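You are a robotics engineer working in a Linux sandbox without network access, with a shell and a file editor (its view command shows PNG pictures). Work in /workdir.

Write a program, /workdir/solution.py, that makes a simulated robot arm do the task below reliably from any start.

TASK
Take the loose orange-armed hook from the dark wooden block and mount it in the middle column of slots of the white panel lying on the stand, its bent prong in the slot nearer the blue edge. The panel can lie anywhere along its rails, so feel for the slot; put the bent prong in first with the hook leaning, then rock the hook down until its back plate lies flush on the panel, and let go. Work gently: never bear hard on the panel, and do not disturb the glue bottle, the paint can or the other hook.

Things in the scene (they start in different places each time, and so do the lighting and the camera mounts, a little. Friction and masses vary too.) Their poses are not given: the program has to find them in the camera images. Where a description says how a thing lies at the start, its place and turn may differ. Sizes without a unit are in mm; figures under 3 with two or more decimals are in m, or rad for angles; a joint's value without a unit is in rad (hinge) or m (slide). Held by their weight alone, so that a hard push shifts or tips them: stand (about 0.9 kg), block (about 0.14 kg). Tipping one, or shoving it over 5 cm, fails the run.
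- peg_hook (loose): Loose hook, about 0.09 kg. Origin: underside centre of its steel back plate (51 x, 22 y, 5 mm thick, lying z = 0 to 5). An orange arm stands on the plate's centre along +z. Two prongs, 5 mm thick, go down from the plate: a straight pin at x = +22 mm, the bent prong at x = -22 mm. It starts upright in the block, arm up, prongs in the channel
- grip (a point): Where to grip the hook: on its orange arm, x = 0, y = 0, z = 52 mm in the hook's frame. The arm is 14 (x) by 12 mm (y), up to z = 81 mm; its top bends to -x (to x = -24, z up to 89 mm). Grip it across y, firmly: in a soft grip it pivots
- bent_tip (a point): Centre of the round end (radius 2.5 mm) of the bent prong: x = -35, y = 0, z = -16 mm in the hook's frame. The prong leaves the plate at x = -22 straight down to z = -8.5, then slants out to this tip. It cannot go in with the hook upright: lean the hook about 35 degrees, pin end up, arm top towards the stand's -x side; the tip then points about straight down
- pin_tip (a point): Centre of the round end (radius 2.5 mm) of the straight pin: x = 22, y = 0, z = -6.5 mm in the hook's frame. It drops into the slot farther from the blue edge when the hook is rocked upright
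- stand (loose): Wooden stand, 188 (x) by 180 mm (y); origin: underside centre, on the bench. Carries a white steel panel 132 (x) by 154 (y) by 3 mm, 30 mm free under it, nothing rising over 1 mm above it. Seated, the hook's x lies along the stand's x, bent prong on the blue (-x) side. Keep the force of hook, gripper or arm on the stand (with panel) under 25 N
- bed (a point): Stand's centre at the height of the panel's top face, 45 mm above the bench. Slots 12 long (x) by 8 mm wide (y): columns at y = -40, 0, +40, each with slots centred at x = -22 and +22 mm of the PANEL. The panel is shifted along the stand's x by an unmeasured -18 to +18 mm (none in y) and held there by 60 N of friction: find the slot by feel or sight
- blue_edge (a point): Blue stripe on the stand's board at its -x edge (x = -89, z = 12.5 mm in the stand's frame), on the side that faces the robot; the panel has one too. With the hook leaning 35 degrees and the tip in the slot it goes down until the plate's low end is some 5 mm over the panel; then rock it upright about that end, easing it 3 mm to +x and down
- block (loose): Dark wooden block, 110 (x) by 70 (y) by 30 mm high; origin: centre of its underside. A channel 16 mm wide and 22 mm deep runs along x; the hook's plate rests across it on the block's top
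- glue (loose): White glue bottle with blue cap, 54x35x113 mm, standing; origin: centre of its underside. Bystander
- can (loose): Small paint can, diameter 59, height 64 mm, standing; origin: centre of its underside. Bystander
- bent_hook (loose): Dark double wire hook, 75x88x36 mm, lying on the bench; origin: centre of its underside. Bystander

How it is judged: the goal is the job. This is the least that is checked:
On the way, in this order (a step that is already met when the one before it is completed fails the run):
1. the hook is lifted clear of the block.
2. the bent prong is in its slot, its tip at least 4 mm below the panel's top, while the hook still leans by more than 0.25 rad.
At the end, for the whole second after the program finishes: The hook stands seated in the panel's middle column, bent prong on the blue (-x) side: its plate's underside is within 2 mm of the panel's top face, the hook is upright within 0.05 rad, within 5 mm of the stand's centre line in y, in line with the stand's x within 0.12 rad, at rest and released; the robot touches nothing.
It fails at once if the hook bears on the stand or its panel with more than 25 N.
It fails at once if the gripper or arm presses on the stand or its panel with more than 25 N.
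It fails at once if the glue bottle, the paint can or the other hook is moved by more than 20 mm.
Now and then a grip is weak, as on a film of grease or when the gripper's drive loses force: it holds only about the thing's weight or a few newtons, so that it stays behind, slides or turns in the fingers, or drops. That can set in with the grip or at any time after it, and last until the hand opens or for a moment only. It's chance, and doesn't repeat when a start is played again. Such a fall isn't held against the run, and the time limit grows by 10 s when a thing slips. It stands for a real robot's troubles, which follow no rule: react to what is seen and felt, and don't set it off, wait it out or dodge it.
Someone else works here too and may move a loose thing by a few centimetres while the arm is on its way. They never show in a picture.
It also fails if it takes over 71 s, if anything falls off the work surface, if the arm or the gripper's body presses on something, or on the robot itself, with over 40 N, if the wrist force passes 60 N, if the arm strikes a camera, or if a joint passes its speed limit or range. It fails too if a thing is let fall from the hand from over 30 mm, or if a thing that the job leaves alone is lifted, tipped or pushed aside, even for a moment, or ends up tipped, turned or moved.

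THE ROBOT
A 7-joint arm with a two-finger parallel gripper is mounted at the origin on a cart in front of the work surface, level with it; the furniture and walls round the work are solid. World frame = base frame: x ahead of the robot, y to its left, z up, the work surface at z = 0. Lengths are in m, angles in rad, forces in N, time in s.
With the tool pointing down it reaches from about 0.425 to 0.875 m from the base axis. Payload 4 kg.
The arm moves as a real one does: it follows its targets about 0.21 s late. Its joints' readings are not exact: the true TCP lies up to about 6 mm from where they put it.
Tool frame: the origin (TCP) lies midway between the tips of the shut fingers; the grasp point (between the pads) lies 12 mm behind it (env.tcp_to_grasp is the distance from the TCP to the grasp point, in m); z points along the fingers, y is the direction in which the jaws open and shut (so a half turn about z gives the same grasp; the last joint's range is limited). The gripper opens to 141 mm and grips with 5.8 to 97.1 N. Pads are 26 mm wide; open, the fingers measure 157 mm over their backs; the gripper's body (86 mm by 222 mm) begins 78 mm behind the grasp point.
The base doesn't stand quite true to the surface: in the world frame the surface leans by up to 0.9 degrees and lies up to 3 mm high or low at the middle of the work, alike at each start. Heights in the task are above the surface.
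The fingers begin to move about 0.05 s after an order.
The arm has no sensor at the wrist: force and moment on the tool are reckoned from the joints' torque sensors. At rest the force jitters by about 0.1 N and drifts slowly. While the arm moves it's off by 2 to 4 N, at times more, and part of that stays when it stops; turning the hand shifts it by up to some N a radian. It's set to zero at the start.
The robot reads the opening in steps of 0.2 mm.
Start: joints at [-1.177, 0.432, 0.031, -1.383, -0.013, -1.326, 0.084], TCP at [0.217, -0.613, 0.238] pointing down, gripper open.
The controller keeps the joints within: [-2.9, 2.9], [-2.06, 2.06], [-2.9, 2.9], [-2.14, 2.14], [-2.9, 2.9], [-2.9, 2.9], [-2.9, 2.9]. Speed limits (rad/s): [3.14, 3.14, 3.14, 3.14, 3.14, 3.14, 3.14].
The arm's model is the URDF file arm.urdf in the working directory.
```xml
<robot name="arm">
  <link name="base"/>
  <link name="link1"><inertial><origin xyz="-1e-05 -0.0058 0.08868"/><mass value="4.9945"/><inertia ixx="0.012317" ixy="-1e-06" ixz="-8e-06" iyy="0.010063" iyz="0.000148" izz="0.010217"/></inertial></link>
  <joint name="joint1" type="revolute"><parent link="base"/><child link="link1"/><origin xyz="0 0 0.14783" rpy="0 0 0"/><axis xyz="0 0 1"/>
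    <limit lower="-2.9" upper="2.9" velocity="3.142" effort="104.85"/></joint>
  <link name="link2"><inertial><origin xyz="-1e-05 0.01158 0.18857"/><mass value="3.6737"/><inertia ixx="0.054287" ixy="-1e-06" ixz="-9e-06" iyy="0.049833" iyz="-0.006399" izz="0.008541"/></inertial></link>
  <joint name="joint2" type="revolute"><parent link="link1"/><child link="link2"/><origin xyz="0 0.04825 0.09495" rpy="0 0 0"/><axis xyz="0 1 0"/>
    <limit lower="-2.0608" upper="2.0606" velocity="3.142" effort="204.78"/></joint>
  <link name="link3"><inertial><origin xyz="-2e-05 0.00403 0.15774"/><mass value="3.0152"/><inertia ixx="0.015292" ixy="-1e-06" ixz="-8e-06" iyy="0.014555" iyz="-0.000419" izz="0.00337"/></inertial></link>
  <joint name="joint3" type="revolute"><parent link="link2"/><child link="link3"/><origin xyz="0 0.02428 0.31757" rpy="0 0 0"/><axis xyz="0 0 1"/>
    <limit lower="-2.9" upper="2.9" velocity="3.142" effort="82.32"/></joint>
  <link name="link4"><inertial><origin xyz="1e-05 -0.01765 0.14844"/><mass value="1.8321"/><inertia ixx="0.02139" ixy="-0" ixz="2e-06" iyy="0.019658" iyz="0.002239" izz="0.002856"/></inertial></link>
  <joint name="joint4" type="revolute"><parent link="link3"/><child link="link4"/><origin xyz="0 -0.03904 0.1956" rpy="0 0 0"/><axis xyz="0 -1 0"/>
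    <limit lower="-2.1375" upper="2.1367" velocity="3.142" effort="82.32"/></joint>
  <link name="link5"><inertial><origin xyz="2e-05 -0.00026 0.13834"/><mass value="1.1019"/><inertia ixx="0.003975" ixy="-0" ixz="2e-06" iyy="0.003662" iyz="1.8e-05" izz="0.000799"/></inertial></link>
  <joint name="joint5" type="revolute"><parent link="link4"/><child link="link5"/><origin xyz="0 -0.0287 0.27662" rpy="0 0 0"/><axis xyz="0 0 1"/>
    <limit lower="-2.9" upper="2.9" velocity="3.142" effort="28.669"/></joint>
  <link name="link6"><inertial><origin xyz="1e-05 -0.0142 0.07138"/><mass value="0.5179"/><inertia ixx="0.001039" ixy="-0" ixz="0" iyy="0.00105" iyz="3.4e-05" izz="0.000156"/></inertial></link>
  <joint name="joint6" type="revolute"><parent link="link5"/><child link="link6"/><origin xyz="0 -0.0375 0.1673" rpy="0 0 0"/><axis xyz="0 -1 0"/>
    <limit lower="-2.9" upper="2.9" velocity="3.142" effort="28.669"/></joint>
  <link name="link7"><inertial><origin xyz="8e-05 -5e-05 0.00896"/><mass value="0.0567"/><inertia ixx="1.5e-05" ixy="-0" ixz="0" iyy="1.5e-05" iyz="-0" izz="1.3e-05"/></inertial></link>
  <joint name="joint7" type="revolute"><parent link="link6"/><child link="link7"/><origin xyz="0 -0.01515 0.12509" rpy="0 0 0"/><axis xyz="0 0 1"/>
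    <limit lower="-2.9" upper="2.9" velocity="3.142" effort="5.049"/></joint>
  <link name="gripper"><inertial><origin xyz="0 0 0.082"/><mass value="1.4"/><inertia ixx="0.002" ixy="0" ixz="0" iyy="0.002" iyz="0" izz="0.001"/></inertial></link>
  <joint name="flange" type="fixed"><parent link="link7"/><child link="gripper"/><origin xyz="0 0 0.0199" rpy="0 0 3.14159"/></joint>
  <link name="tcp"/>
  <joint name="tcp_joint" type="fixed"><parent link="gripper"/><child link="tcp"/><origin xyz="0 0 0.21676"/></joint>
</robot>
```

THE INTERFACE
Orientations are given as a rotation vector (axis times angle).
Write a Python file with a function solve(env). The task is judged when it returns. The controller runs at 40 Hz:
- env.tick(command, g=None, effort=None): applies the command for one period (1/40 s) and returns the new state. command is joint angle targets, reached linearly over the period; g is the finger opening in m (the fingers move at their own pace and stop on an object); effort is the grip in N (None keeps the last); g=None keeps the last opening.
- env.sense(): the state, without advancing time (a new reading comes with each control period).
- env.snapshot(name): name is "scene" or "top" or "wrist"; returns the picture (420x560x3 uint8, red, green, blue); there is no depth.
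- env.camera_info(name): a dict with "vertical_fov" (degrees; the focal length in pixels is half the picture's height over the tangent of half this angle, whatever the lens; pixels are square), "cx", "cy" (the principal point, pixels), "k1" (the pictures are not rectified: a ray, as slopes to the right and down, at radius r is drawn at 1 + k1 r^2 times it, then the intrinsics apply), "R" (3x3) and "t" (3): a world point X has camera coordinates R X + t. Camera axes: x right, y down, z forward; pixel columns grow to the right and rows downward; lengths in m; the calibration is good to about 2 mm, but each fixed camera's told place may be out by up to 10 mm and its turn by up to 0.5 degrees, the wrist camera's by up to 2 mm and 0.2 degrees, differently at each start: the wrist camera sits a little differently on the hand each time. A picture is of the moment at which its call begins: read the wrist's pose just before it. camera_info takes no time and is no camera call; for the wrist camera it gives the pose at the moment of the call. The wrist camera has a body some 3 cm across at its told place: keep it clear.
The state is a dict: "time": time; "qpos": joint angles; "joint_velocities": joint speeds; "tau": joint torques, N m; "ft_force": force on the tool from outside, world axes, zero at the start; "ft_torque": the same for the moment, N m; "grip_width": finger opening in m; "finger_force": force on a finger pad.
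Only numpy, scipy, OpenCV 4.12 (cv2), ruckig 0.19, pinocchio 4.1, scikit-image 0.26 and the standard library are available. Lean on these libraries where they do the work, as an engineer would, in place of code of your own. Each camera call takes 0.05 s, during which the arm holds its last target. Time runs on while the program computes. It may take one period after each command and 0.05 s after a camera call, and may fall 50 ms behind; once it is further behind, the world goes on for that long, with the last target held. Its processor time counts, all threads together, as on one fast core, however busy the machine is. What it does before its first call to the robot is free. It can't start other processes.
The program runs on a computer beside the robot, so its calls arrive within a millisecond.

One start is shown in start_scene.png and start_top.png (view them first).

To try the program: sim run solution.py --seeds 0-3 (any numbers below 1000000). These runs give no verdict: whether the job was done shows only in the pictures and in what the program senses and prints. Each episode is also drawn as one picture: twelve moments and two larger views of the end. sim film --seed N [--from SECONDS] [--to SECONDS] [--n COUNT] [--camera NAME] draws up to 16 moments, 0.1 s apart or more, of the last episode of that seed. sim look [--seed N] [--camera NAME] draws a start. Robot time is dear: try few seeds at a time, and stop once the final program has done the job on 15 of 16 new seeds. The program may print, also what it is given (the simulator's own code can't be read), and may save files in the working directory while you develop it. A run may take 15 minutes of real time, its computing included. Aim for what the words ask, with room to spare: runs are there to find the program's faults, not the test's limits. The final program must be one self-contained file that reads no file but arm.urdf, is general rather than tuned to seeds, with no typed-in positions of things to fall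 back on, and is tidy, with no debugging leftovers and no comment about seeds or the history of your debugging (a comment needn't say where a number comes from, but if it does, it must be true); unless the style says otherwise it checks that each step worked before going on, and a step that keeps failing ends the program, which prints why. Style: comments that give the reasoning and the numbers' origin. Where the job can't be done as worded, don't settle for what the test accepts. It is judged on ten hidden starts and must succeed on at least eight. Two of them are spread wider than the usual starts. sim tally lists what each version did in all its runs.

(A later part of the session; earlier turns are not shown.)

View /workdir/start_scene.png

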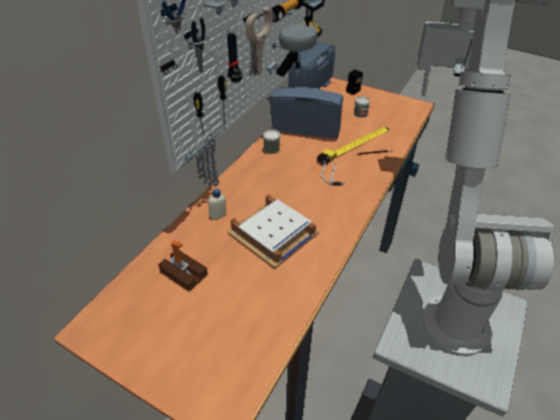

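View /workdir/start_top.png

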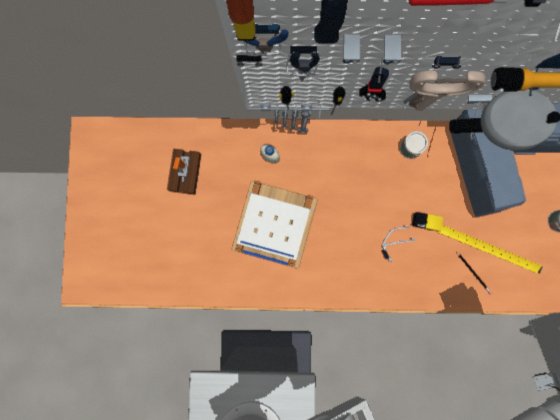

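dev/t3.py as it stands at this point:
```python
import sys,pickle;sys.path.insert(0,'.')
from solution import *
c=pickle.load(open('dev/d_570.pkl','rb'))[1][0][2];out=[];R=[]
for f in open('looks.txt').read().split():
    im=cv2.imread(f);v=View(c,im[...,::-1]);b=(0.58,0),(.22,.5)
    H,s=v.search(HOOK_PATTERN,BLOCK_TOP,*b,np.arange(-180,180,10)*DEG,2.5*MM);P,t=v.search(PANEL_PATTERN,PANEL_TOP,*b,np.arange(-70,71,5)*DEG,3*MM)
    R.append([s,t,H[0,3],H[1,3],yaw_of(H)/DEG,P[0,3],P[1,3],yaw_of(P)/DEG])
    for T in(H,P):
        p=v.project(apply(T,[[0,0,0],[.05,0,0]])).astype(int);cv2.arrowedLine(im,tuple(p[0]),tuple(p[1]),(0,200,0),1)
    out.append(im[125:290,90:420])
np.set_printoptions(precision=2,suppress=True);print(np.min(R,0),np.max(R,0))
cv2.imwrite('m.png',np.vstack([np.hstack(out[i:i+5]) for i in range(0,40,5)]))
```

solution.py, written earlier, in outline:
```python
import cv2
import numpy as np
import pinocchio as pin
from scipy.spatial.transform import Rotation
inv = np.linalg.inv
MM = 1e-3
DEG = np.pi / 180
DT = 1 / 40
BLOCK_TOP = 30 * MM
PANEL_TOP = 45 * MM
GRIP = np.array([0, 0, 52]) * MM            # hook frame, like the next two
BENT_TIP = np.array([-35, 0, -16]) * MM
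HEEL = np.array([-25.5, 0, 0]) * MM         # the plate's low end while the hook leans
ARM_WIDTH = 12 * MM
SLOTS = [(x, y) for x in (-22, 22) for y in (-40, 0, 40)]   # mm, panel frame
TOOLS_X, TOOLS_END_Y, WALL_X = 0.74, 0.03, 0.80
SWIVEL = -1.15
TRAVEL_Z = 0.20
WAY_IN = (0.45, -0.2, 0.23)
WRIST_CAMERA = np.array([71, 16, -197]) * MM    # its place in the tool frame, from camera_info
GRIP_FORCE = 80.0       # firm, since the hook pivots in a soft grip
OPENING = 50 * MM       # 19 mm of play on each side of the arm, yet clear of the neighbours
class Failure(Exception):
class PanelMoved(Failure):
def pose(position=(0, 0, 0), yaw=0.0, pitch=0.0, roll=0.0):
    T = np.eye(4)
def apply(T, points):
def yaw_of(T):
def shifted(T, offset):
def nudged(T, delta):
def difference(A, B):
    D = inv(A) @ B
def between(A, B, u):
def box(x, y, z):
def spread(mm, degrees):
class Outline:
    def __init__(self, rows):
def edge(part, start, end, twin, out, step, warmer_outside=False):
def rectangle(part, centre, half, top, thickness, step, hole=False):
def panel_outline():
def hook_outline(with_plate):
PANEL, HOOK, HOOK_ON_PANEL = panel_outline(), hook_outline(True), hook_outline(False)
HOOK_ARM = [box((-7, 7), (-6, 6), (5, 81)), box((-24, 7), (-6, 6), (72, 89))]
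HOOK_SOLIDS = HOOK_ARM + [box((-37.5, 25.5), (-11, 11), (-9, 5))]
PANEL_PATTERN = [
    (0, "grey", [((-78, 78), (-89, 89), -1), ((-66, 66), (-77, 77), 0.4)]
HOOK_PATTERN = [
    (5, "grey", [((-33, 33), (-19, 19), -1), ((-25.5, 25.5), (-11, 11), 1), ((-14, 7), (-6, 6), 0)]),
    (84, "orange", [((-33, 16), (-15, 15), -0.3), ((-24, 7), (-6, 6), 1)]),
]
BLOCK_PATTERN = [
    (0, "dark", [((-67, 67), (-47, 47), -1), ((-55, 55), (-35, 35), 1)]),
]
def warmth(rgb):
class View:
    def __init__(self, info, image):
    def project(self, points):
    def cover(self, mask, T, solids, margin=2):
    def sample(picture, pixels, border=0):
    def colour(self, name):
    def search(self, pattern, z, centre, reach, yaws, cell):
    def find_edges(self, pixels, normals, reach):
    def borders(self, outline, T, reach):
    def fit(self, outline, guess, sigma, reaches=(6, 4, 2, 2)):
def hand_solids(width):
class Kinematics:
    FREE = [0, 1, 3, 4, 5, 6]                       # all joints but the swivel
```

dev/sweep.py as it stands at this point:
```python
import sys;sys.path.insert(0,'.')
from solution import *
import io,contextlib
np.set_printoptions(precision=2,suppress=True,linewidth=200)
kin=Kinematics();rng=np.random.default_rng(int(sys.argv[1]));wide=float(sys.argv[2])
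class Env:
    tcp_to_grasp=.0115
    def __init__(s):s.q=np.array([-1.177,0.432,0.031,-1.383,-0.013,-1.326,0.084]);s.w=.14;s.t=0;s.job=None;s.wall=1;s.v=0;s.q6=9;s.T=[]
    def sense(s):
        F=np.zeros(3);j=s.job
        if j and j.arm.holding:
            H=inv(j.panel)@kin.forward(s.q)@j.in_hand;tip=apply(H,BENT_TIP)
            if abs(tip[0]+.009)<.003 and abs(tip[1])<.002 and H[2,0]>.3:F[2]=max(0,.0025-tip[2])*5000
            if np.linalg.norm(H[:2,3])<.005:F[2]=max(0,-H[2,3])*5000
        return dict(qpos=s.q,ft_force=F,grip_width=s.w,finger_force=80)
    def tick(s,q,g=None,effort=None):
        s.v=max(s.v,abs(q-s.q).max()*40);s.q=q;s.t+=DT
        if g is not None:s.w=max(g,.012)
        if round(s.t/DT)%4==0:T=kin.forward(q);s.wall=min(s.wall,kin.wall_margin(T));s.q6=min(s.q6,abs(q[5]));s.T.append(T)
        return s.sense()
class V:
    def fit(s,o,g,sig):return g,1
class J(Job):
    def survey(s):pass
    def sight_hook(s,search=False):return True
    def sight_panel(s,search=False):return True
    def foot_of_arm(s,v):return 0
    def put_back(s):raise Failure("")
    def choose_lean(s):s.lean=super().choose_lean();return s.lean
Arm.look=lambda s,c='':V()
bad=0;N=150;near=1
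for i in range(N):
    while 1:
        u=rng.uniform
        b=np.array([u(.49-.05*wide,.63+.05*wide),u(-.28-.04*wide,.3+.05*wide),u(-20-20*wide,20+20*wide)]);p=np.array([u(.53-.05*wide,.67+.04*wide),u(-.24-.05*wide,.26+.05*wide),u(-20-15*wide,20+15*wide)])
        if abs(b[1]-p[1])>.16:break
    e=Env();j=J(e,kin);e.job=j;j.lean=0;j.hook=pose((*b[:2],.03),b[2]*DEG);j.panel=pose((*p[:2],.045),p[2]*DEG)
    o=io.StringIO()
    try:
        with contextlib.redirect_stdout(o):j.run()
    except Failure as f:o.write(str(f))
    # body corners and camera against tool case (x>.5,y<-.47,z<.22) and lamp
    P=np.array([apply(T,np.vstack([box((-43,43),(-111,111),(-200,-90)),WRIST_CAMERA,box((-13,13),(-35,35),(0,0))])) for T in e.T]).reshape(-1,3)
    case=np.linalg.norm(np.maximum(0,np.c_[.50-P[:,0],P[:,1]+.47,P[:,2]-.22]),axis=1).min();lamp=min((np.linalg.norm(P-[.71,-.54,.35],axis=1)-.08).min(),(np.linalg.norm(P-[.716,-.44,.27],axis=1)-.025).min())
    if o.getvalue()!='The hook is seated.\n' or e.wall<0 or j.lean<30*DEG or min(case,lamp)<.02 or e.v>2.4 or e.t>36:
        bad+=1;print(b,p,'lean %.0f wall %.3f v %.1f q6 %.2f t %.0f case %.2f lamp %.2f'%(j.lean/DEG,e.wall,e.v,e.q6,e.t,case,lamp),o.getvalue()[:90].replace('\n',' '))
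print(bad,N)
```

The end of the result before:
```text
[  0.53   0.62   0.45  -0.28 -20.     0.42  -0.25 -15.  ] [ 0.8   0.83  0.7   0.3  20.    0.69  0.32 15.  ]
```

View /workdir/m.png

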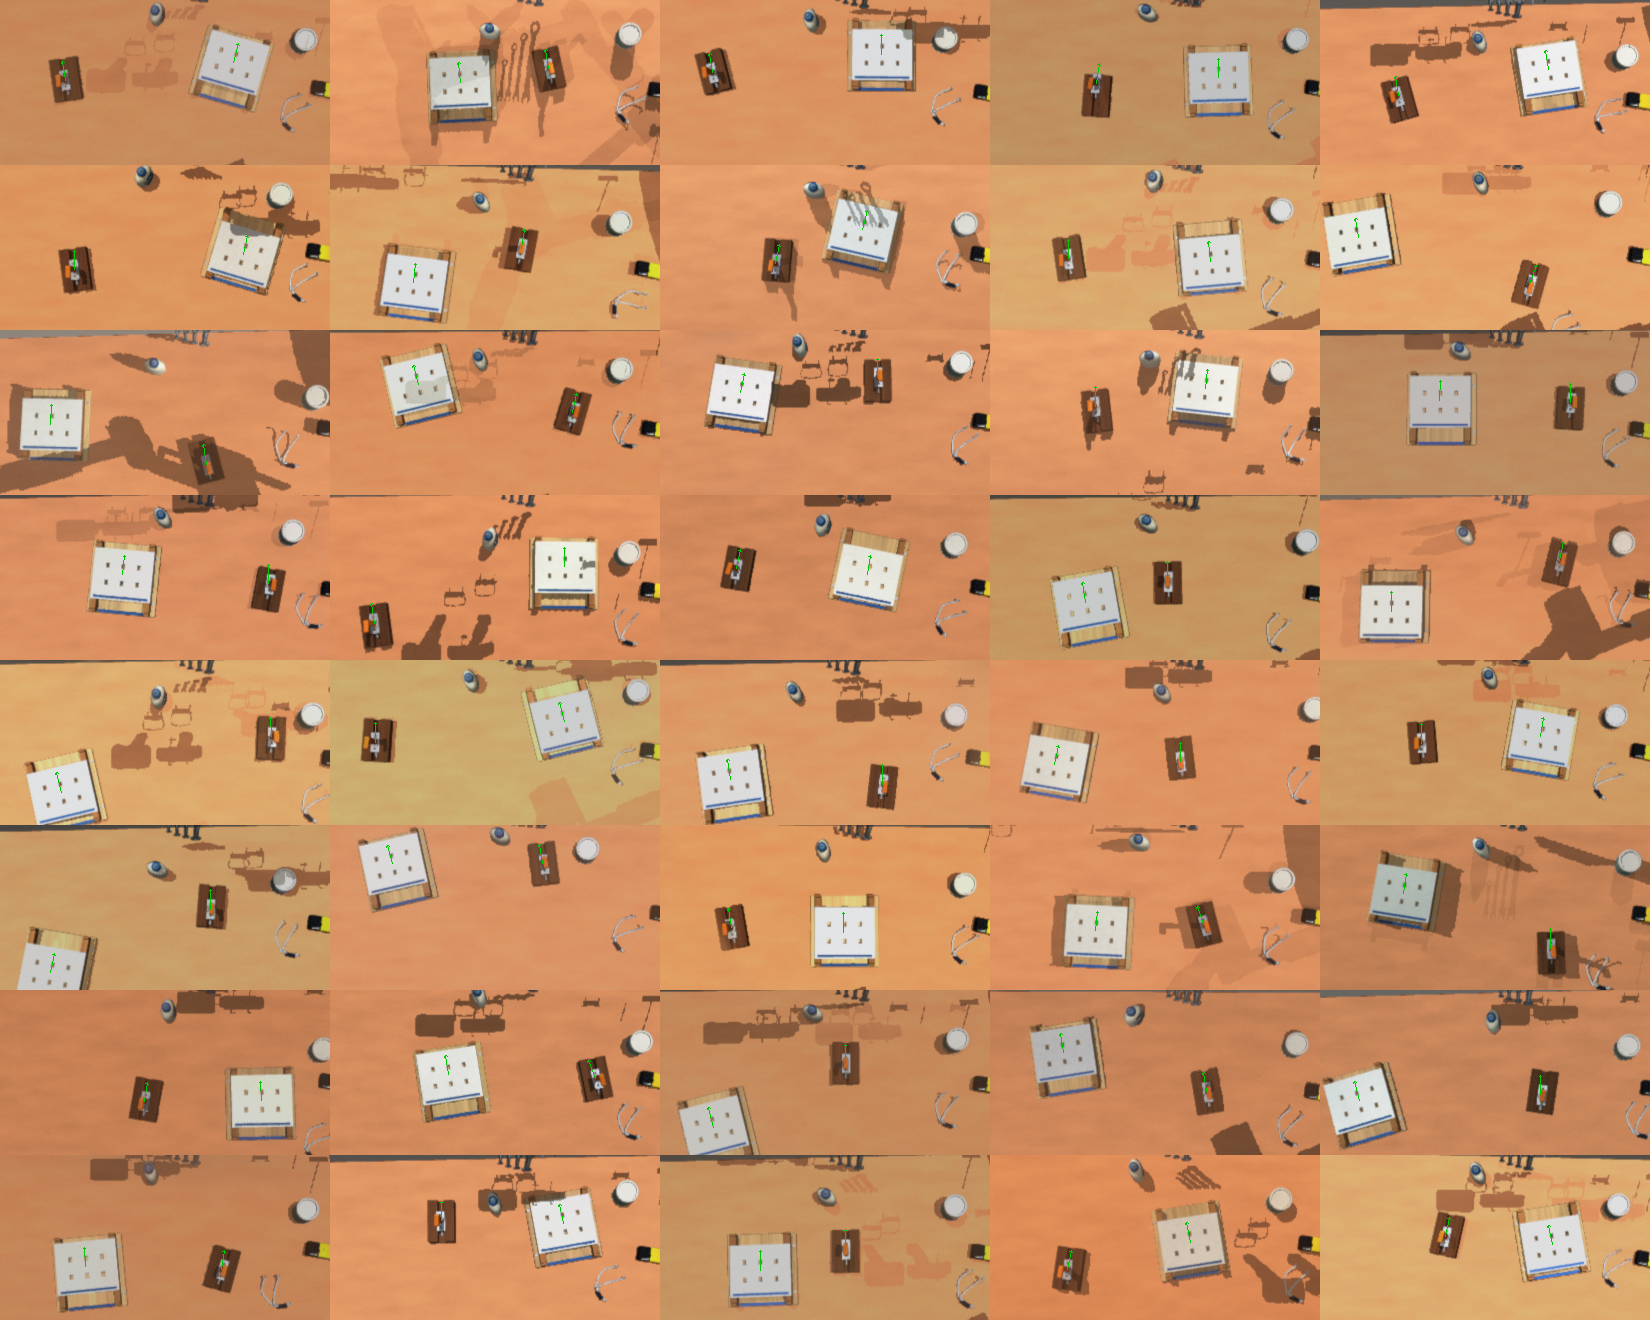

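```bash
cd /workdir; echo "np.save('dev/R.npy',R)" >> dev/t3.py; python3 dev/t3.py; python3 - <<'E'
s=open('dev/sweep.py').read()
a=s.index("    while 1:");b=s.index("    e=Env()")
s=s[:a]+"    r=np.load('dev/R.npy')[i%40];b=r[2:5]+np.r_[rng.uniform(-.025,.025,2),0];p=r[5:8]+np.r_[rng.uniform(-.025,.025,2),0];mv=rng.uniform(0,6.28)\n"+s[b:]
s=s.replace("def sight_panel(s,search=False):return True","def sight_panel(s,search=False):\n        if search and wide and not hasattr(s,'m'):s.m=1;s.panel=shifted(s.panel,(.035*np.cos(mv),.035*np.sin(mv),0))\n        return True")
s=s.replace("o.getvalue()!='The hook is seated.\\n'","not o.getvalue().startswith('The hook is seated')").replace("print(b,p,","print(500+i%40,b,p,").replace("N=150","N=160")
s=s.replace("    def put_back(s):raise Failure(\"\")","    def put_back(s):raise Failure(\"pb\")")
open('dev/sweep2.py','w').write(s)
E
python3 dev/sweep2.py 1 0 >s1.txt & python3 dev/sweep2.py 2 1 > s2.txt; wait; cat s1.txt s2.txt | cut -c1-200
```

```text
[  0.53   0.62   0.45  -0.28 -20.     0.42  -0.25 -15.  ] [ 0.8   0.83  0.7   0.3  20.    0.69  0.32 15.  ]
519 [  0.65  -0.2  -10.  ] [0.51 0.21 0.  ] lean 29 wall 0.013 v 1.7 q6 0.35 t 27 case 0.15 lamp 0.11 The hook is seated: +0.0 mm along the slots, +0.0 mm across, leaning 0.0 degrees as far as
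519 [  0.65  -0.18 -10.  ] [0.48 0.25 0.  ] lean 28 wall 0.010 v 1.7 q6 0.39 t 27 case 0.15 lamp 0.13 The hook is seated: +0.0 mm along the slots, +0.0 mm across, leaning 0.0 degrees as far as
519 [  0.65  -0.2  -10.  ] [0.48 0.22 0.  ] lean 28 wall 0.010 v 1.7 q6 0.40 t 27 case 0.15 lamp 0.11 The hook is seated: +0.0 mm along the slots, +0.0 mm across, leaning 0.0 degrees as far as
520 [ 0.62 -0.3   0.  ] [ 0.45  0.27 15.  ] lean 30 wall 0.010 v 1.7 q6 0.47 t 28 case 0.06 lamp 0.02 The hook is seated: +0.0 mm along the slots, +0.0 mm across, leaning 0.0 degrees as far as
4 160
501 [ 0.63 -0.16 10.  ] [0.56 0.07 5.  ] lean 30 wall 0.013 v 1.7 q6 0.51 t 27 case 0.15 lamp 0.16 The hook is seated: +0.0 mm along the slots, +0.0 mm across, leaning 0.0 degrees as far as
516 [ 0.44  0.29 10.  ] [ 0.63 -0.17  0.  ] lean 35 wall -0.004 v 1.7 q6 0.86 t 29 case 0.15 lamp 0.14 The hook is seated: +0.0 mm along the slots, +0.0 mm across, leaning 0.0 degrees as far as
526 [ 0.72 -0.12 10.  ] [ 0.72  0.24 15.  ] lean 35 wall -0.014 v 1.7 q6 0.61 t 28 case 0.15 lamp 0.18 The hook is seated: +0.0 mm along the slots, -0.0 mm across, leaning 0.0 degrees as far as
532 [ 0.63 -0.07  0.  ] [ 0.43  0.27 15.  ] lean 0 wall 0.012 v 1.7 q6 1.24 t 10 case 0.15 lamp 0.22 Attempt 1: the arm cannot lean the hook far enough where the stand is. Attempt 2: pb. Atte
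504 [ 0.55  0.22 10.  ] [ 0.64 -0.14 10.  ] lean 35 wall -0.002 v 1.7 q6 0.99 t 28 case 0.15 lamp 0.16 The hook is seated: +0.0 mm along the slots, +0.0 mm across, leaning 0.0 degrees as far as
519 [  0.61  -0.21 -10.  ] [0.48 0.25 0.  ] lean 30 wall 0.015 v 1.7 q6 0.49 t 27 case 0.14 lamp 0.10 The hook is seated: +0.0 mm along the slots, +0.0 mm across, leaning 0.0 degrees as far as
532 [ 0.63 -0.07  0.  ] [ 0.46  0.28 15.  ] lean 26 wall 0.013 v 1.7 q6 0.50 t 27 case 0.15 lamp 0.22 The hook is seated: +0.0 mm along the slots, +0.0 mm across, leaning 0.0 degrees as far as
501 [ 0.64 -0.14 10.  ] [0.57 0.06 5.  ] lean 28 wall 0.012 v 1.7 q6 0.46 t 26 case 0.15 lamp 0.18 The hook is seated: +0.0 mm along the slots, +0.0 mm across, leaning 0.0 degrees as far as
516 [ 0.49  0.31 10.  ] [ 0.63 -0.17  0.  ] lean 35 wall -0.001 v 1.7 q6 0.90 t 29 case 0.15 lamp 0.12 The hook is seated: +0.0 mm along the slots, +0.0 mm across, leaning 0.0 degrees as far as
520 [ 0.61 -0.25  0.  ] [ 0.44  0.25 15.  ] lean 24 wall 0.013 v 1.7 q6 0.61 t 27 case 0.11 lamp 0.06 The hook is seated: -0.0 mm along the slots, +0.0 mm across, leaning 0.0 degrees as far as
532 [ 0.62 -0.06  0.  ] [ 0.43  0.3  15.  ] lean 25 wall 0.012 v 1.7 q6 0.56 t 26 case 0.15 lamp 0.22 The hook is seated: +0.0 mm along the slots, -0.0 mm across, leaning 0.0 degrees as far as
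502 [ 0.63  0.29 10.  ] [ 0.67 -0.17  0.  ] lean 35 wall -0.003 v 1.7 q6 0.84 t 29 case 0.15 lamp 0.15 The hook is seated: +0.0 mm along the slots, +0.0 mm across, leaning 0.0 degrees as far as
520 [ 0.61 -0.29  0.  ] [ 0.43  0.23 15.  ] lean 29 wall 0.010 v 1.7 q6 0.56 t 27 case 0.07 lamp 0.04 The hook is seated: +0.0 mm along the slots, +0.0 mm across, leaning 0.0 degrees as far as
13 160
```

```bash
cd /workdir; cat solution.py dev/wrap.py > devsol.py; sim run devsol.py --seeds 525,526,538,520 | grep -v printed
```

```text
seed 525: ran (30.47 s, 0.07 s of it while the program computed)
  peaks (forces smoothed over 0.04 s; joint_speed as a share of its limit): {'wrist_N': 5.82, 'joint_speed': 0.51}
    6.32 finger 80.1 0.011592
    27.32 finger 0.0 0.012512
    The hook is seated: +0.0 mm along the slots, +0.6 mm across, leaning 0.6 degrees as far as the picture tells.
    log 89211
seed 526: ran (31.82 s, 0.07 s of it while the program computed)
  peaks (forces smoothed over 0.04 s; joint_speed as a share of its limit): {'wrist_N': 4.64, 'joint_speed': 0.51}; upsets: ['stand was moved 27 mm at 9.8 s']
    6.52 finger 80.0 0.011592
    28.67 finger 0.0 0.012512
    The hook is seated: +0.2 mm along the slots, +1.3 mm across, leaning 1.3 degrees as far as the picture tells.
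    log 88276
seed 538: ran (31.04 s, 0.07 s of it while the program computed)
  peaks (forces smoothed over 0.04 s; joint_speed as a share of its limit): {'wrist_N': 4.06, 'joint_speed': 0.51}
    7.54 finger 80.1 0.011592
    27.89 finger 0.0 0.012512
    The hook is seated: +0.6 mm along the slots, +0.3 mm across, leaning 0.2 degrees as far as the picture tells.
    log 95676
seed 520: ran (30.87 s, 0.07 s of it while the program computed)
  peaks (forces smoothed over 0.04 s; joint_speed as a share of its limit): {'wrist_N': 3.15, 'joint_speed': 0.51}
    6.37 finger 80.0 0.011592
    27.72 finger 0.0 0.012512
    The hook is seated: -0.0 mm along the slots, +0.3 mm across, leaning 0.3 degrees as far as the picture tells.
    log 60278
seed 520 drawn, picture: /workdir/pics/film_37_520.png
seed 525 drawn, picture: /workdir/pics/film_37_525.png
seed 526 drawn, picture: /workdir/pics/film_37_526.png
seed 538 drawn, picture: /workdir/pics/film_37_538.png
4 run
```

```bash
cd /workdir; sim run solution.py --seeds 1000-1015 > final.txt; grep -v -E "printed|drawn" final.txt; python3 - <<'E'
import cv2,numpy as np,re
fs=re.findall(r'picture: (\S+)',open('final.txt').read())
c=[]
for f in fs:
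    im=cv2.imread(f)[675:1000,130:450].copy();cv2.putText(im,f[-8:-4],(5,25),0,.8,(0,255,0),2);c.append(cv2.resize(im,None,fx=1.3,fy=1.3))
cv2.imwrite('m.png',np.vstack([np.hstack(c[i:i+4]) for i in range(0,16,4)]))
E
```

View /workdir/m.png

```text
seed 1000: ran (30.92 s, 0.07 s of it while the program computed)
  peaks (forces smoothed over 0.04 s; joint_speed as a share of its limit): {'wrist_N': 5.04, 'joint_speed': 0.51}; upsets: ['stand was moved 30 mm at 9.7 s']
    The hook is seated: -0.3 mm along the slots, +0.9 mm across, leaning 0.1 degrees as far as the picture tells.
seed 1001: ran (30.49 s, 0.07 s of it while the program computed)
  peaks (forces smoothed over 0.04 s; joint_speed as a share of its limit): {'wrist_N': 4.77, 'joint_speed': 0.51}; upsets: ['stand was moved 31 mm at 10.1 s']
    The hook is seated: +0.1 mm along the slots, +0.7 mm across, leaning 0.2 degrees as far as the picture tells.
seed 1002: ran (31.72 s, 0.07 s of it while the program computed)
  peaks (forces smoothed over 0.04 s; joint_speed as a share of its limit): {'wrist_N': 3.93, 'joint_speed': 0.51}
    The hook is seated: -0.1 mm along the slots, +0.5 mm across, leaning 0.3 degrees as far as the picture tells.
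seed 1003: ran (30.79 s, 0.07 s of it while the program computed)
  peaks (forces smoothed over 0.04 s; joint_speed as a share of its limit): {'wrist_N': 3.93, 'joint_speed': 0.51}; upsets: ['stand was moved 34 mm at 9.4 s']
    The hook is seated: +0.7 mm along the slots, +0.6 mm across, leaning 0.1 degrees as far as the picture tells.
seed 1004: ran (31.49 s, 0.07 s of it while the program computed)
  peaks (forces smoothed over 0.04 s; joint_speed as a share of its limit): {'wrist_N': 3.8, 'joint_speed': 0.51}; upsets: ['stand was moved 32 mm at 1.7 s']
    The hook is seated: +0.0 mm along the slots, -0.4 mm across, leaning 0.6 degrees as far as the picture tells.
seed 1005: ran (29.85 s, 0.07 s of it while the program computed)
  peaks (forces smoothed over 0.04 s; joint_speed as a share of its limit): {'wrist_N': 6.03, 'joint_speed': 0.51}
    The hook is seated: -0.6 mm along the slots, +0.3 mm across, leaning 0.8 degrees as far as the picture tells.
seed 1006: ran (49.75 s, 0.07 s of it while the program computed)
  peaks (forces smoothed over 0.04 s; joint_speed as a share of its limit): {'wrist_N': 5.15, 'joint_speed': 0.51}; upsets: ['stand was moved 27 mm at 9.4 s']
    Attempt 1: the hook moved in the fingers.
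    The hook is seated: +0.4 mm along the slots, +0.8 mm across, leaning 0.2 degrees as far as the picture tells.
seed 1007: ran (31.98 s, 0.08 s of it while the program computed)
  peaks (forces smoothed over 0.04 s; joint_speed as a share of its limit): {'wrist_N': 3.65, 'joint_speed': 0.51}; upsets: ['stand was moved 19 mm at 1.9 s']
    The hook is seated: +0.2 mm along the slots, +0.4 mm across, leaning 0.2 degrees as far as the picture tells.
seed 1008: ran (30.03 s, 0.06 s of it while the program computed)
  peaks (forces smoothed over 0.04 s; joint_speed as a share of its limit): {'wrist_N': 4.42, 'joint_speed': 0.51}; upsets: ['stand was moved 19 mm at 5.5 s']
    The hook is seated: -0.3 mm along the slots, +0.4 mm across, leaning 0.5 degrees as far as the picture tells.
seed 1009: ran (71.53 s, 0.06 s of it while the program computed)
  peaks (forces smoothed over 0.04 s; joint_speed as a share of its limit): {'wrist_N': 7.23, 'joint_speed': 0.51}; upsets: ['stand was moved 32 mm at 10.1 s']
    Attempt 1: the arm cannot lean the hook far enough where the stand is.
    Attempt 2: the hook moved in the fingers.
    The hook is seated: +0.7 mm along the slots, +1.3 mm across, leaning 0.5 degrees as far as the picture tells.
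seed 1010: ran (30.3 s, 0.07 s of it while the program computed)
  peaks (forces smoothed over 0.04 s; joint_speed as a share of its limit): {'wrist_N': 3.93, 'joint_speed': 0.51}
    The hook is seated: +0.4 mm along the slots, -0.3 mm across, leaning 0.1 degrees as far as the picture tells.
seed 1011: ran (31.06 s, 0.06 s of it while the program computed)
  peaks (forces smoothed over 0.04 s; joint_speed as a share of its limit): {'wrist_N': 3.79, 'joint_speed': 0.51}; upsets: ['stand was moved 32 mm at 9.8 s']
    The hook is seated: +0.5 mm along the slots, +1.1 mm across, leaning 0.9 degrees as far as the picture tells.
seed 1012: ran (30.34 s, 0.07 s of it while the program computed)
  peaks (forces smoothed over 0.04 s; joint_speed as a share of its limit): {'wrist_N': 3.99, 'joint_speed': 0.51}
    The hook is seated: -0.3 mm along the slots, -0.1 mm across, leaning 0.4 degrees as far as the picture tells.
seed 1013: ran (40.08 s, 0.07 s of it while the program computed)
  peaks (forces smoothed over 0.04 s; joint_speed as a share of its limit): {'wrist_N': 3.48, 'joint_speed': 0.51}; upsets: ['stand was moved 30 mm at 19.4 s']
    Attempt 1: the grip has lost its force.
    The hook is seated: -0.5 mm along the slots, +0.3 mm across, leaning 0.3 degrees as far as the picture tells.
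seed 1014: ran (30.61 s, 0.06 s of it while the program computed)
  peaks (forces smoothed over 0.04 s; joint_speed as a share of its limit): {'wrist_N': 3.49, 'joint_speed': 0.51}
    The hook is seated: -1.0 mm along the slots, -0.1 mm across, leaning 0.0 degrees as far as the picture tells.
seed 1015: ran (30.78 s, 0.06 s of it while the program computed)
  peaks (forces smoothed over 0.04 s; joint_speed as a share of its limit): {'wrist_N': 3.35, 'joint_speed': 0.51}; upsets: ['stand was moved 29 mm at 9.8 s']
    The hook is seated: +0.8 mm along the slots, -0.1 mm across, leaning 0.3 degrees as far as the picture tells.
16 run
```

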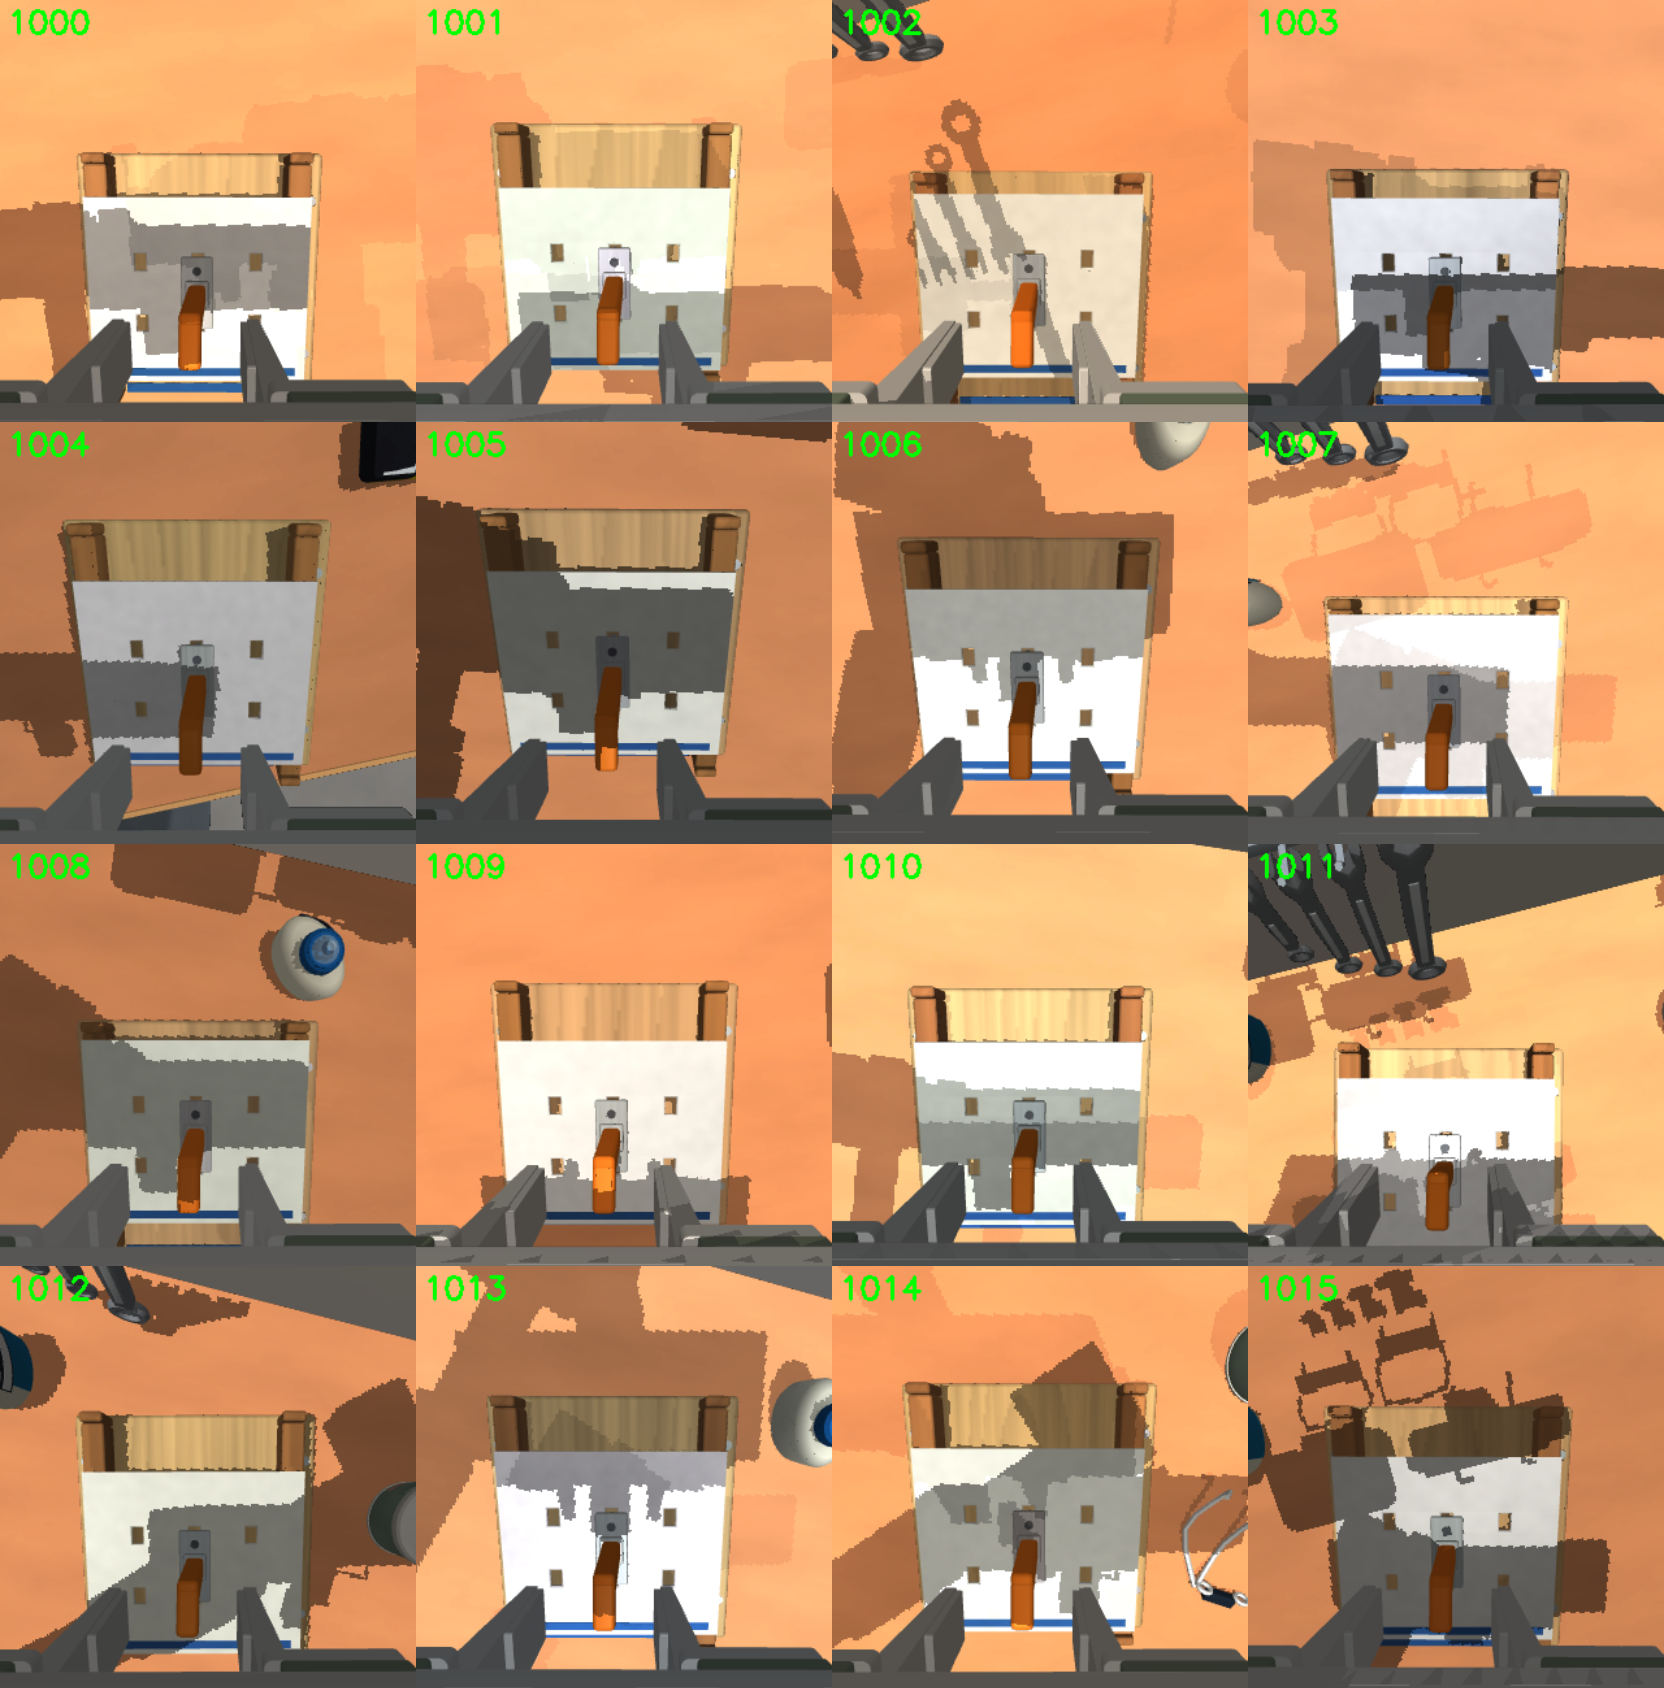

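```bash
cd /workdir; sim film --seed 1009 --from 6 --to 42 --n 16 --camera wrist; sim film --seed 1006 --from 6 --to 21 --n 16 --camera wrist; sim look --seed 1009 --camera top; ls -t pics | head -3
```

```text
picture: /workdir/pics/part_1_1009.png
picture: /workdir/pics/part_2_1006.png
picture: /workdir/pics/look_55.png
look_55.png
part_2_1006.png
part_1_1009.png
```

View /workdir/pics/part_1_1009.png

View /workdir/pics/part_2_1006.png

```bash
cd /workdir; cat > dev/t4.py <<'E'
import sys,pickle;sys.path.insert(0,'.')
from solution import *
np.set_printoptions(precision=2,suppress=True,linewidth=200)
c=pickle.load(open('dev/d_570.pkl','rb'))[1][0][2]
v=View(c,cv2.imread('pics/look_55.png')[...,::-1]);b=(0.58,0),(.22,.5)
H,s=v.search(HOOK_PATTERN,BLOCK_TOP,*b,np.arange(-180,180,10)*DEG,2.5*MM);P,t=v.search(PANEL_PATTERN,PANEL_TOP,*b,np.arange(-70,71,5)*DEG,3*MM)
print(H[:3,3],yaw_of(H)/DEG,P[:3,3],yaw_of(P)/DEG)
j=Job.__new__(Job);j.kin=Kinematics();j.tcp_to_grasp=.0115;j.hook=H;j.panel=P;t=j.choose_tilt();g=j.grasp(t);print(t/DEG,j.kin.wall_margin(H@g))
for dx in (0,-.03):
  j.panel=shifted(P,(dx,0,0));print([round(j.lean_margin(l*DEG,g),3) for l in range(35,20,-2)])
E
python3 dev/t4.py
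```

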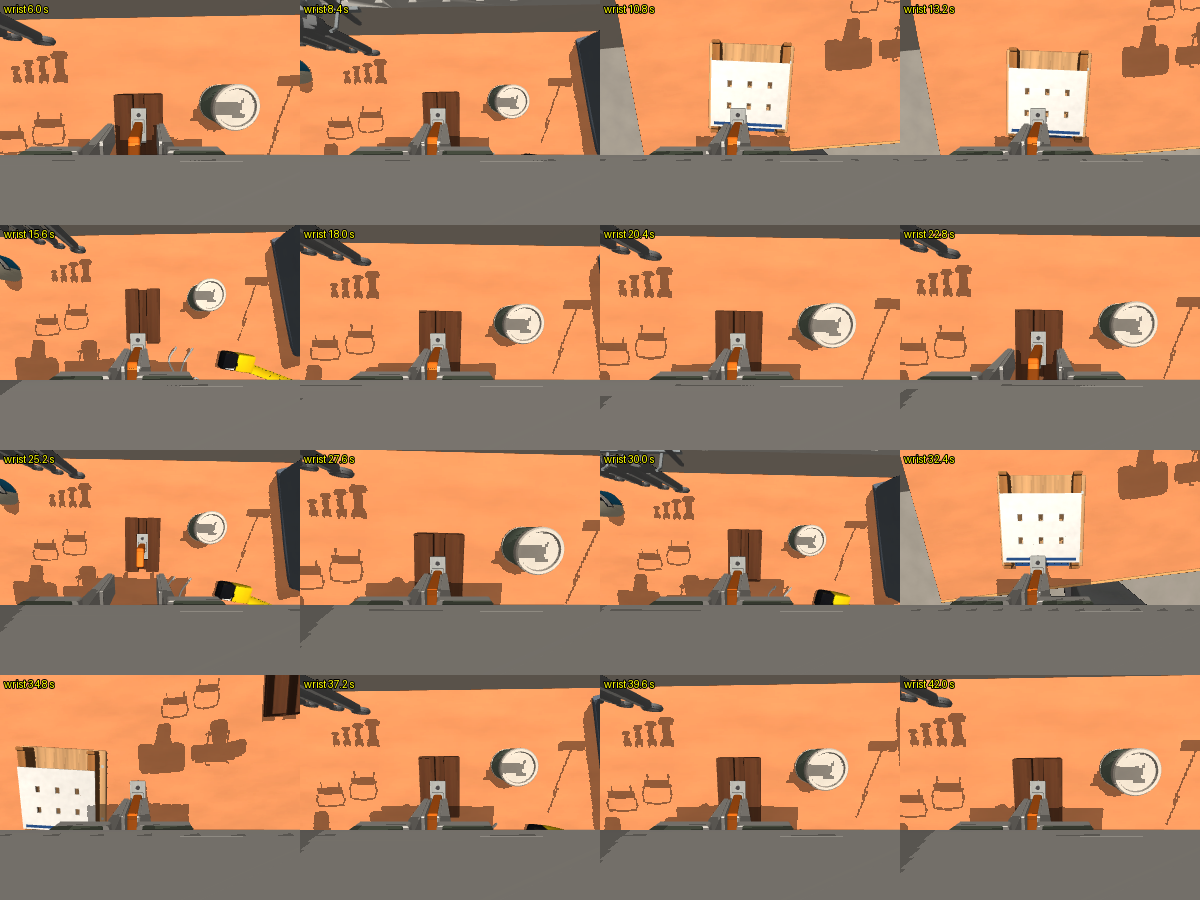

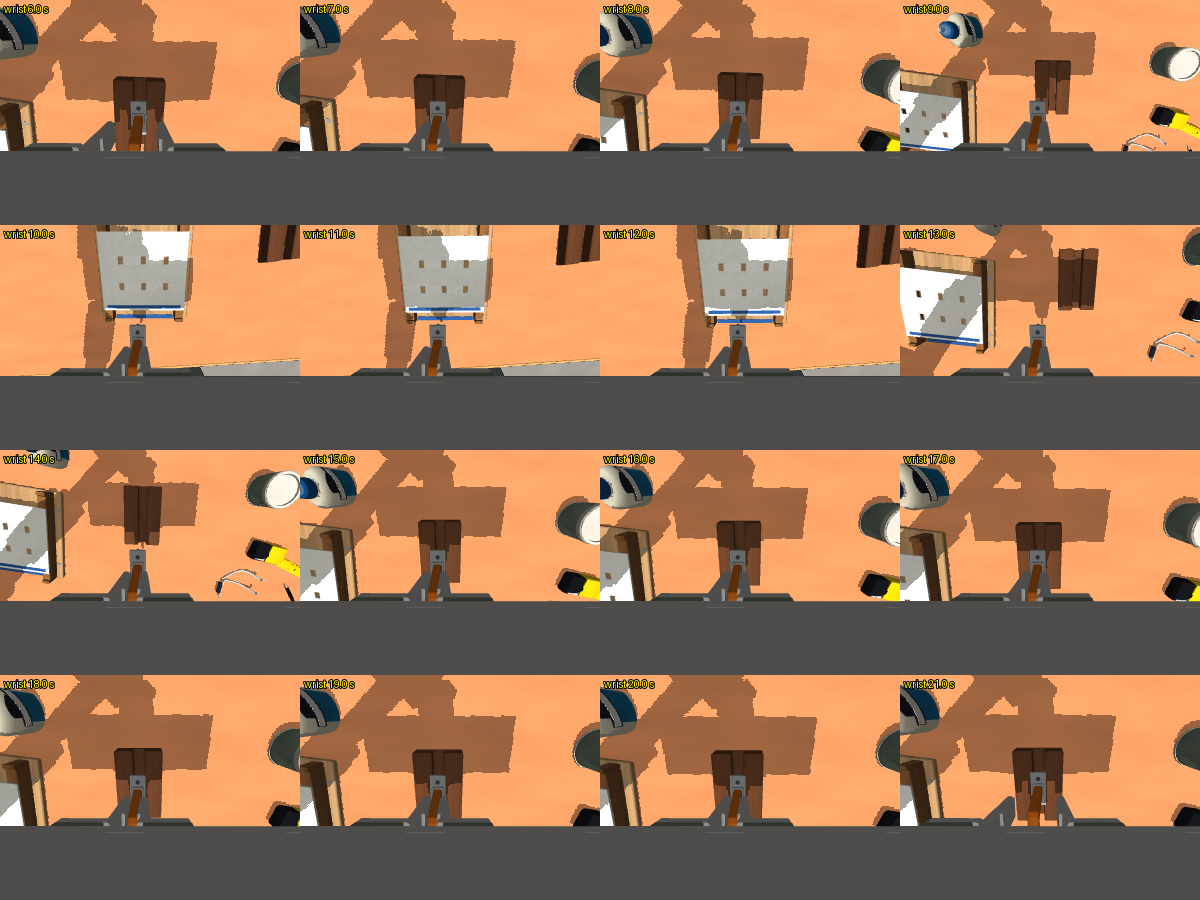

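```text
[ 0.67 -0.2   0.03] 0.0 [0.51 0.28 0.04] -9.999999999999998
-11.0 0.013199538617564972
[np.float64(0.008), np.float64(0.016), np.float64(0.024), np.float64(0.032), np.float64(0.041), np.float64(0.05), np.float64(0.059), np.float64(0.068)]
[np.float64(-0.012), np.float64(-0.005), np.float64(0.003), np.float64(0.011), np.float64(0.02), np.float64(0.028), np.float64(0.037), np.float64(0.047)]
```

```bash
cd /workdir; cat > dev/extra.py <<'E'

_f=Job.foot_of_arm
def _foot(s,v):
    o=_f(s,v);c=inv(s.arm.tool)@np.r_[-v.R.T@v.t,1];print('%.1f foot'%s.arm.state['time'],o,(c[:3]*1e3).round(2));return o
Job.foot_of_arm=_foot
_l=Job.choose_lean
def _lean(s):
    print('panel',s.panel[:3,3].round(3),yaw_of(s.panel)/DEG,'hook',s.hook[:3,3].round(3),'tilt',s.in_hand[0,2]/DEG,[round(float(s.lean_margin(l*DEG,inv(s.in_hand))),3) for l in(35,30,27,24,20)]);return _l(s)
Job.choose_lean=_lean
E
cat solution.py dev/wrap.py dev/extra.py > devsol.py; sim run devsol.py --seeds 1006,1009 | grep -v printed
```

```text
seed 1006: ran (40.05 s, 0.07 s of it while the program computed)
  peaks (forces smoothed over 0.04 s; joint_speed as a share of its limit): {'wrist_N': 5.98, 'joint_speed': 0.51}; upsets: ['stand was moved 27 mm at 19.2 s']
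    6.35 finger 80.0 0.011592
    6.5 foot 0.2344496250152588 [  71.15   15.81 -196.74]
    6.55 finger 44.9 0.011776
    Attempt 1: the grip has lost its force.
    10.55 finger 0.0 0.01288
    16.20 finger 80.0 0.011592
    16.3 foot 0.240462064743042 [  71.15   15.81 -196.74]
    17.4 foot 0.228654146194458 [  71.15   15.81 -196.74]
    20.1 foot 0.22565984725952148 [  71.15   15.81 -196.74]
    panel [0.54 0.08 0.04] -4.743044527111518 hook [ 0.6  -0.17  0.03] tilt -8.864751487061131 [0.016, 0.047, 0.066, 0.085, 0.112]
    22.1 foot 0.43396615982055664 [  71.15   15.81 -196.74]
    25.4 foot 0.4522128105163574 [  71.15   15.81 -196.74]
    27.4 foot 0.5195767879486084 [  71.14   15.81 -196.74]
    36.90 finger 0.0 0.012512
    The hook is seated: +0.3 mm along the slots, +1.1 mm across, leaning 0.2 degrees as far as the picture tells.
    log 111987
seed 1009: ran (50.23 s, 0.06 s of it while the program computed)
  peaks (forces smoothed over 0.04 s; joint_speed as a share of its limit): {'wrist_N': 6.11, 'joint_speed': 0.51}; upsets: ['stand was moved 32 mm at 10.1 s']
    6.46 finger 80.0 0.011592
    6.6 foot 0.4078245162963867 [  71.15   15.81 -196.74]
    7.6 foot 0.4308748245239258 [  71.15   15.81 -196.74]
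    8.06 finger 33.7 0.011776
    8.18 finger 80.0 0.011592
    11.2 foot -1.6131715774536133 [  71.15   15.81 -196.74]
    Attempt 1: the hook moved in the fingers.
    21.41 finger 0.0 0.012512
    27.06 finger 80.0 0.011592
    27.2 foot 0.10167872905731201 [  71.15   15.81 -196.74]
    28.2 foot 0.09925627708435059 [  71.15   15.82 -196.74]
    31.7 foot 0.061194658279418945 [  71.15   15.81 -196.74]
    panel [0.45 0.23 0.04] -7.581475805119088 hook [ 0.64 -0.24  0.03] tilt 0.7476426180170285 [-0.041, -0.015, 0.001, 0.017, 0.039]
    33.3 foot 0.21133732795715332 [  71.15   15.82 -196.74]
    36.8 foot 0.15761327743530273 [  71.15   15.81 -196.74]
    38.8 foot 0.1945207118988037 [  71.15   15.81 -196.74]
    47.08 finger 0.0 0.012512
    The hook is seated: +0.5 mm along the slots, +1.4 mm across, leaning 0.2 degrees as far as the picture tells.
    log 124860
seed 1006 drawn, picture: /workdir/pics/film_55_1006.png
seed 1009 drawn, picture: /workdir/pics/film_55_1009.png
2 run
```

```bash
cd /workdir; sim tally solution.py | tail -30; rm -f f[1-4].py probe.py devsol.py m.png m2.png o.txt s[012].txt looks.txt final.txt; rm -rf dev __pycache__; grep -n -i -E "trace|seed|debug" solution.py; ls
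```

```text
version 1, probe.py: 2 runs, on seeds 0-1; peak wrist force 0 N, highest fall 0 mm, largest shift of a thing to be left alone 1 mm
version 2, probe.py: 2 runs, on seeds 0,4; peak wrist force 6 N, highest fall 0 mm, largest shift of a thing to be left alone 1 mm
version 3, devsol.py: 3 runs, on seeds 0-2; peak wrist force 5 N, highest fall 0 mm, largest shift of a thing to be left alone 1 mm
version 4, devsol.py: 10 runs, on seeds 3-12; peak wrist force 4 N, highest fall 0 mm, largest shift of a thing to be left alone 1 mm
version 5, devsol.py: 12 runs, on seeds 3-4,6-8,13-19; peak wrist force 5 N, highest fall 0 mm, largest shift of a thing to be left alone 1 mm
version 6, f1.py: 1 runs, on seeds 20; peak wrist force 5 N, highest fall 0 mm, largest shift of a thing to be left alone 0 mm
version 7, f2.py: 1 runs, on seeds 21; peak wrist force 7 N, highest fall 0 mm, largest shift of a thing to be left alone 0 mm
version 8, f3.py: 1 runs, on seeds 22; peak wrist force 3 N, highest fall 1 mm, largest shift of a thing to be left alone 0 mm
version 9, f4.py: 1 runs, on seeds 23; peak wrist force 5 N, highest fall 7 mm, largest shift of a thing to be left alone 0 mm
version 10, devsol.py: 4 runs, on seeds 520,525-526,538; peak wrist force 6 N, highest fall 0 mm, largest shift of a thing to be left alone 0 mm
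version 11, solution.py as it stands: 16 runs, on seeds 1000-1015; peak wrist force 7 N, highest fall 0 mm, largest shift of a thing to be left alone 1 mm
version 12, devsol.py: 2 runs, on seeds 1006,1009; peak wrist force 6 N, highest fall 0 mm, largest shift of a thing to be left alone 1 mm
arm.urdf
pics
solution.py
start_scene.png
start_top.png
```

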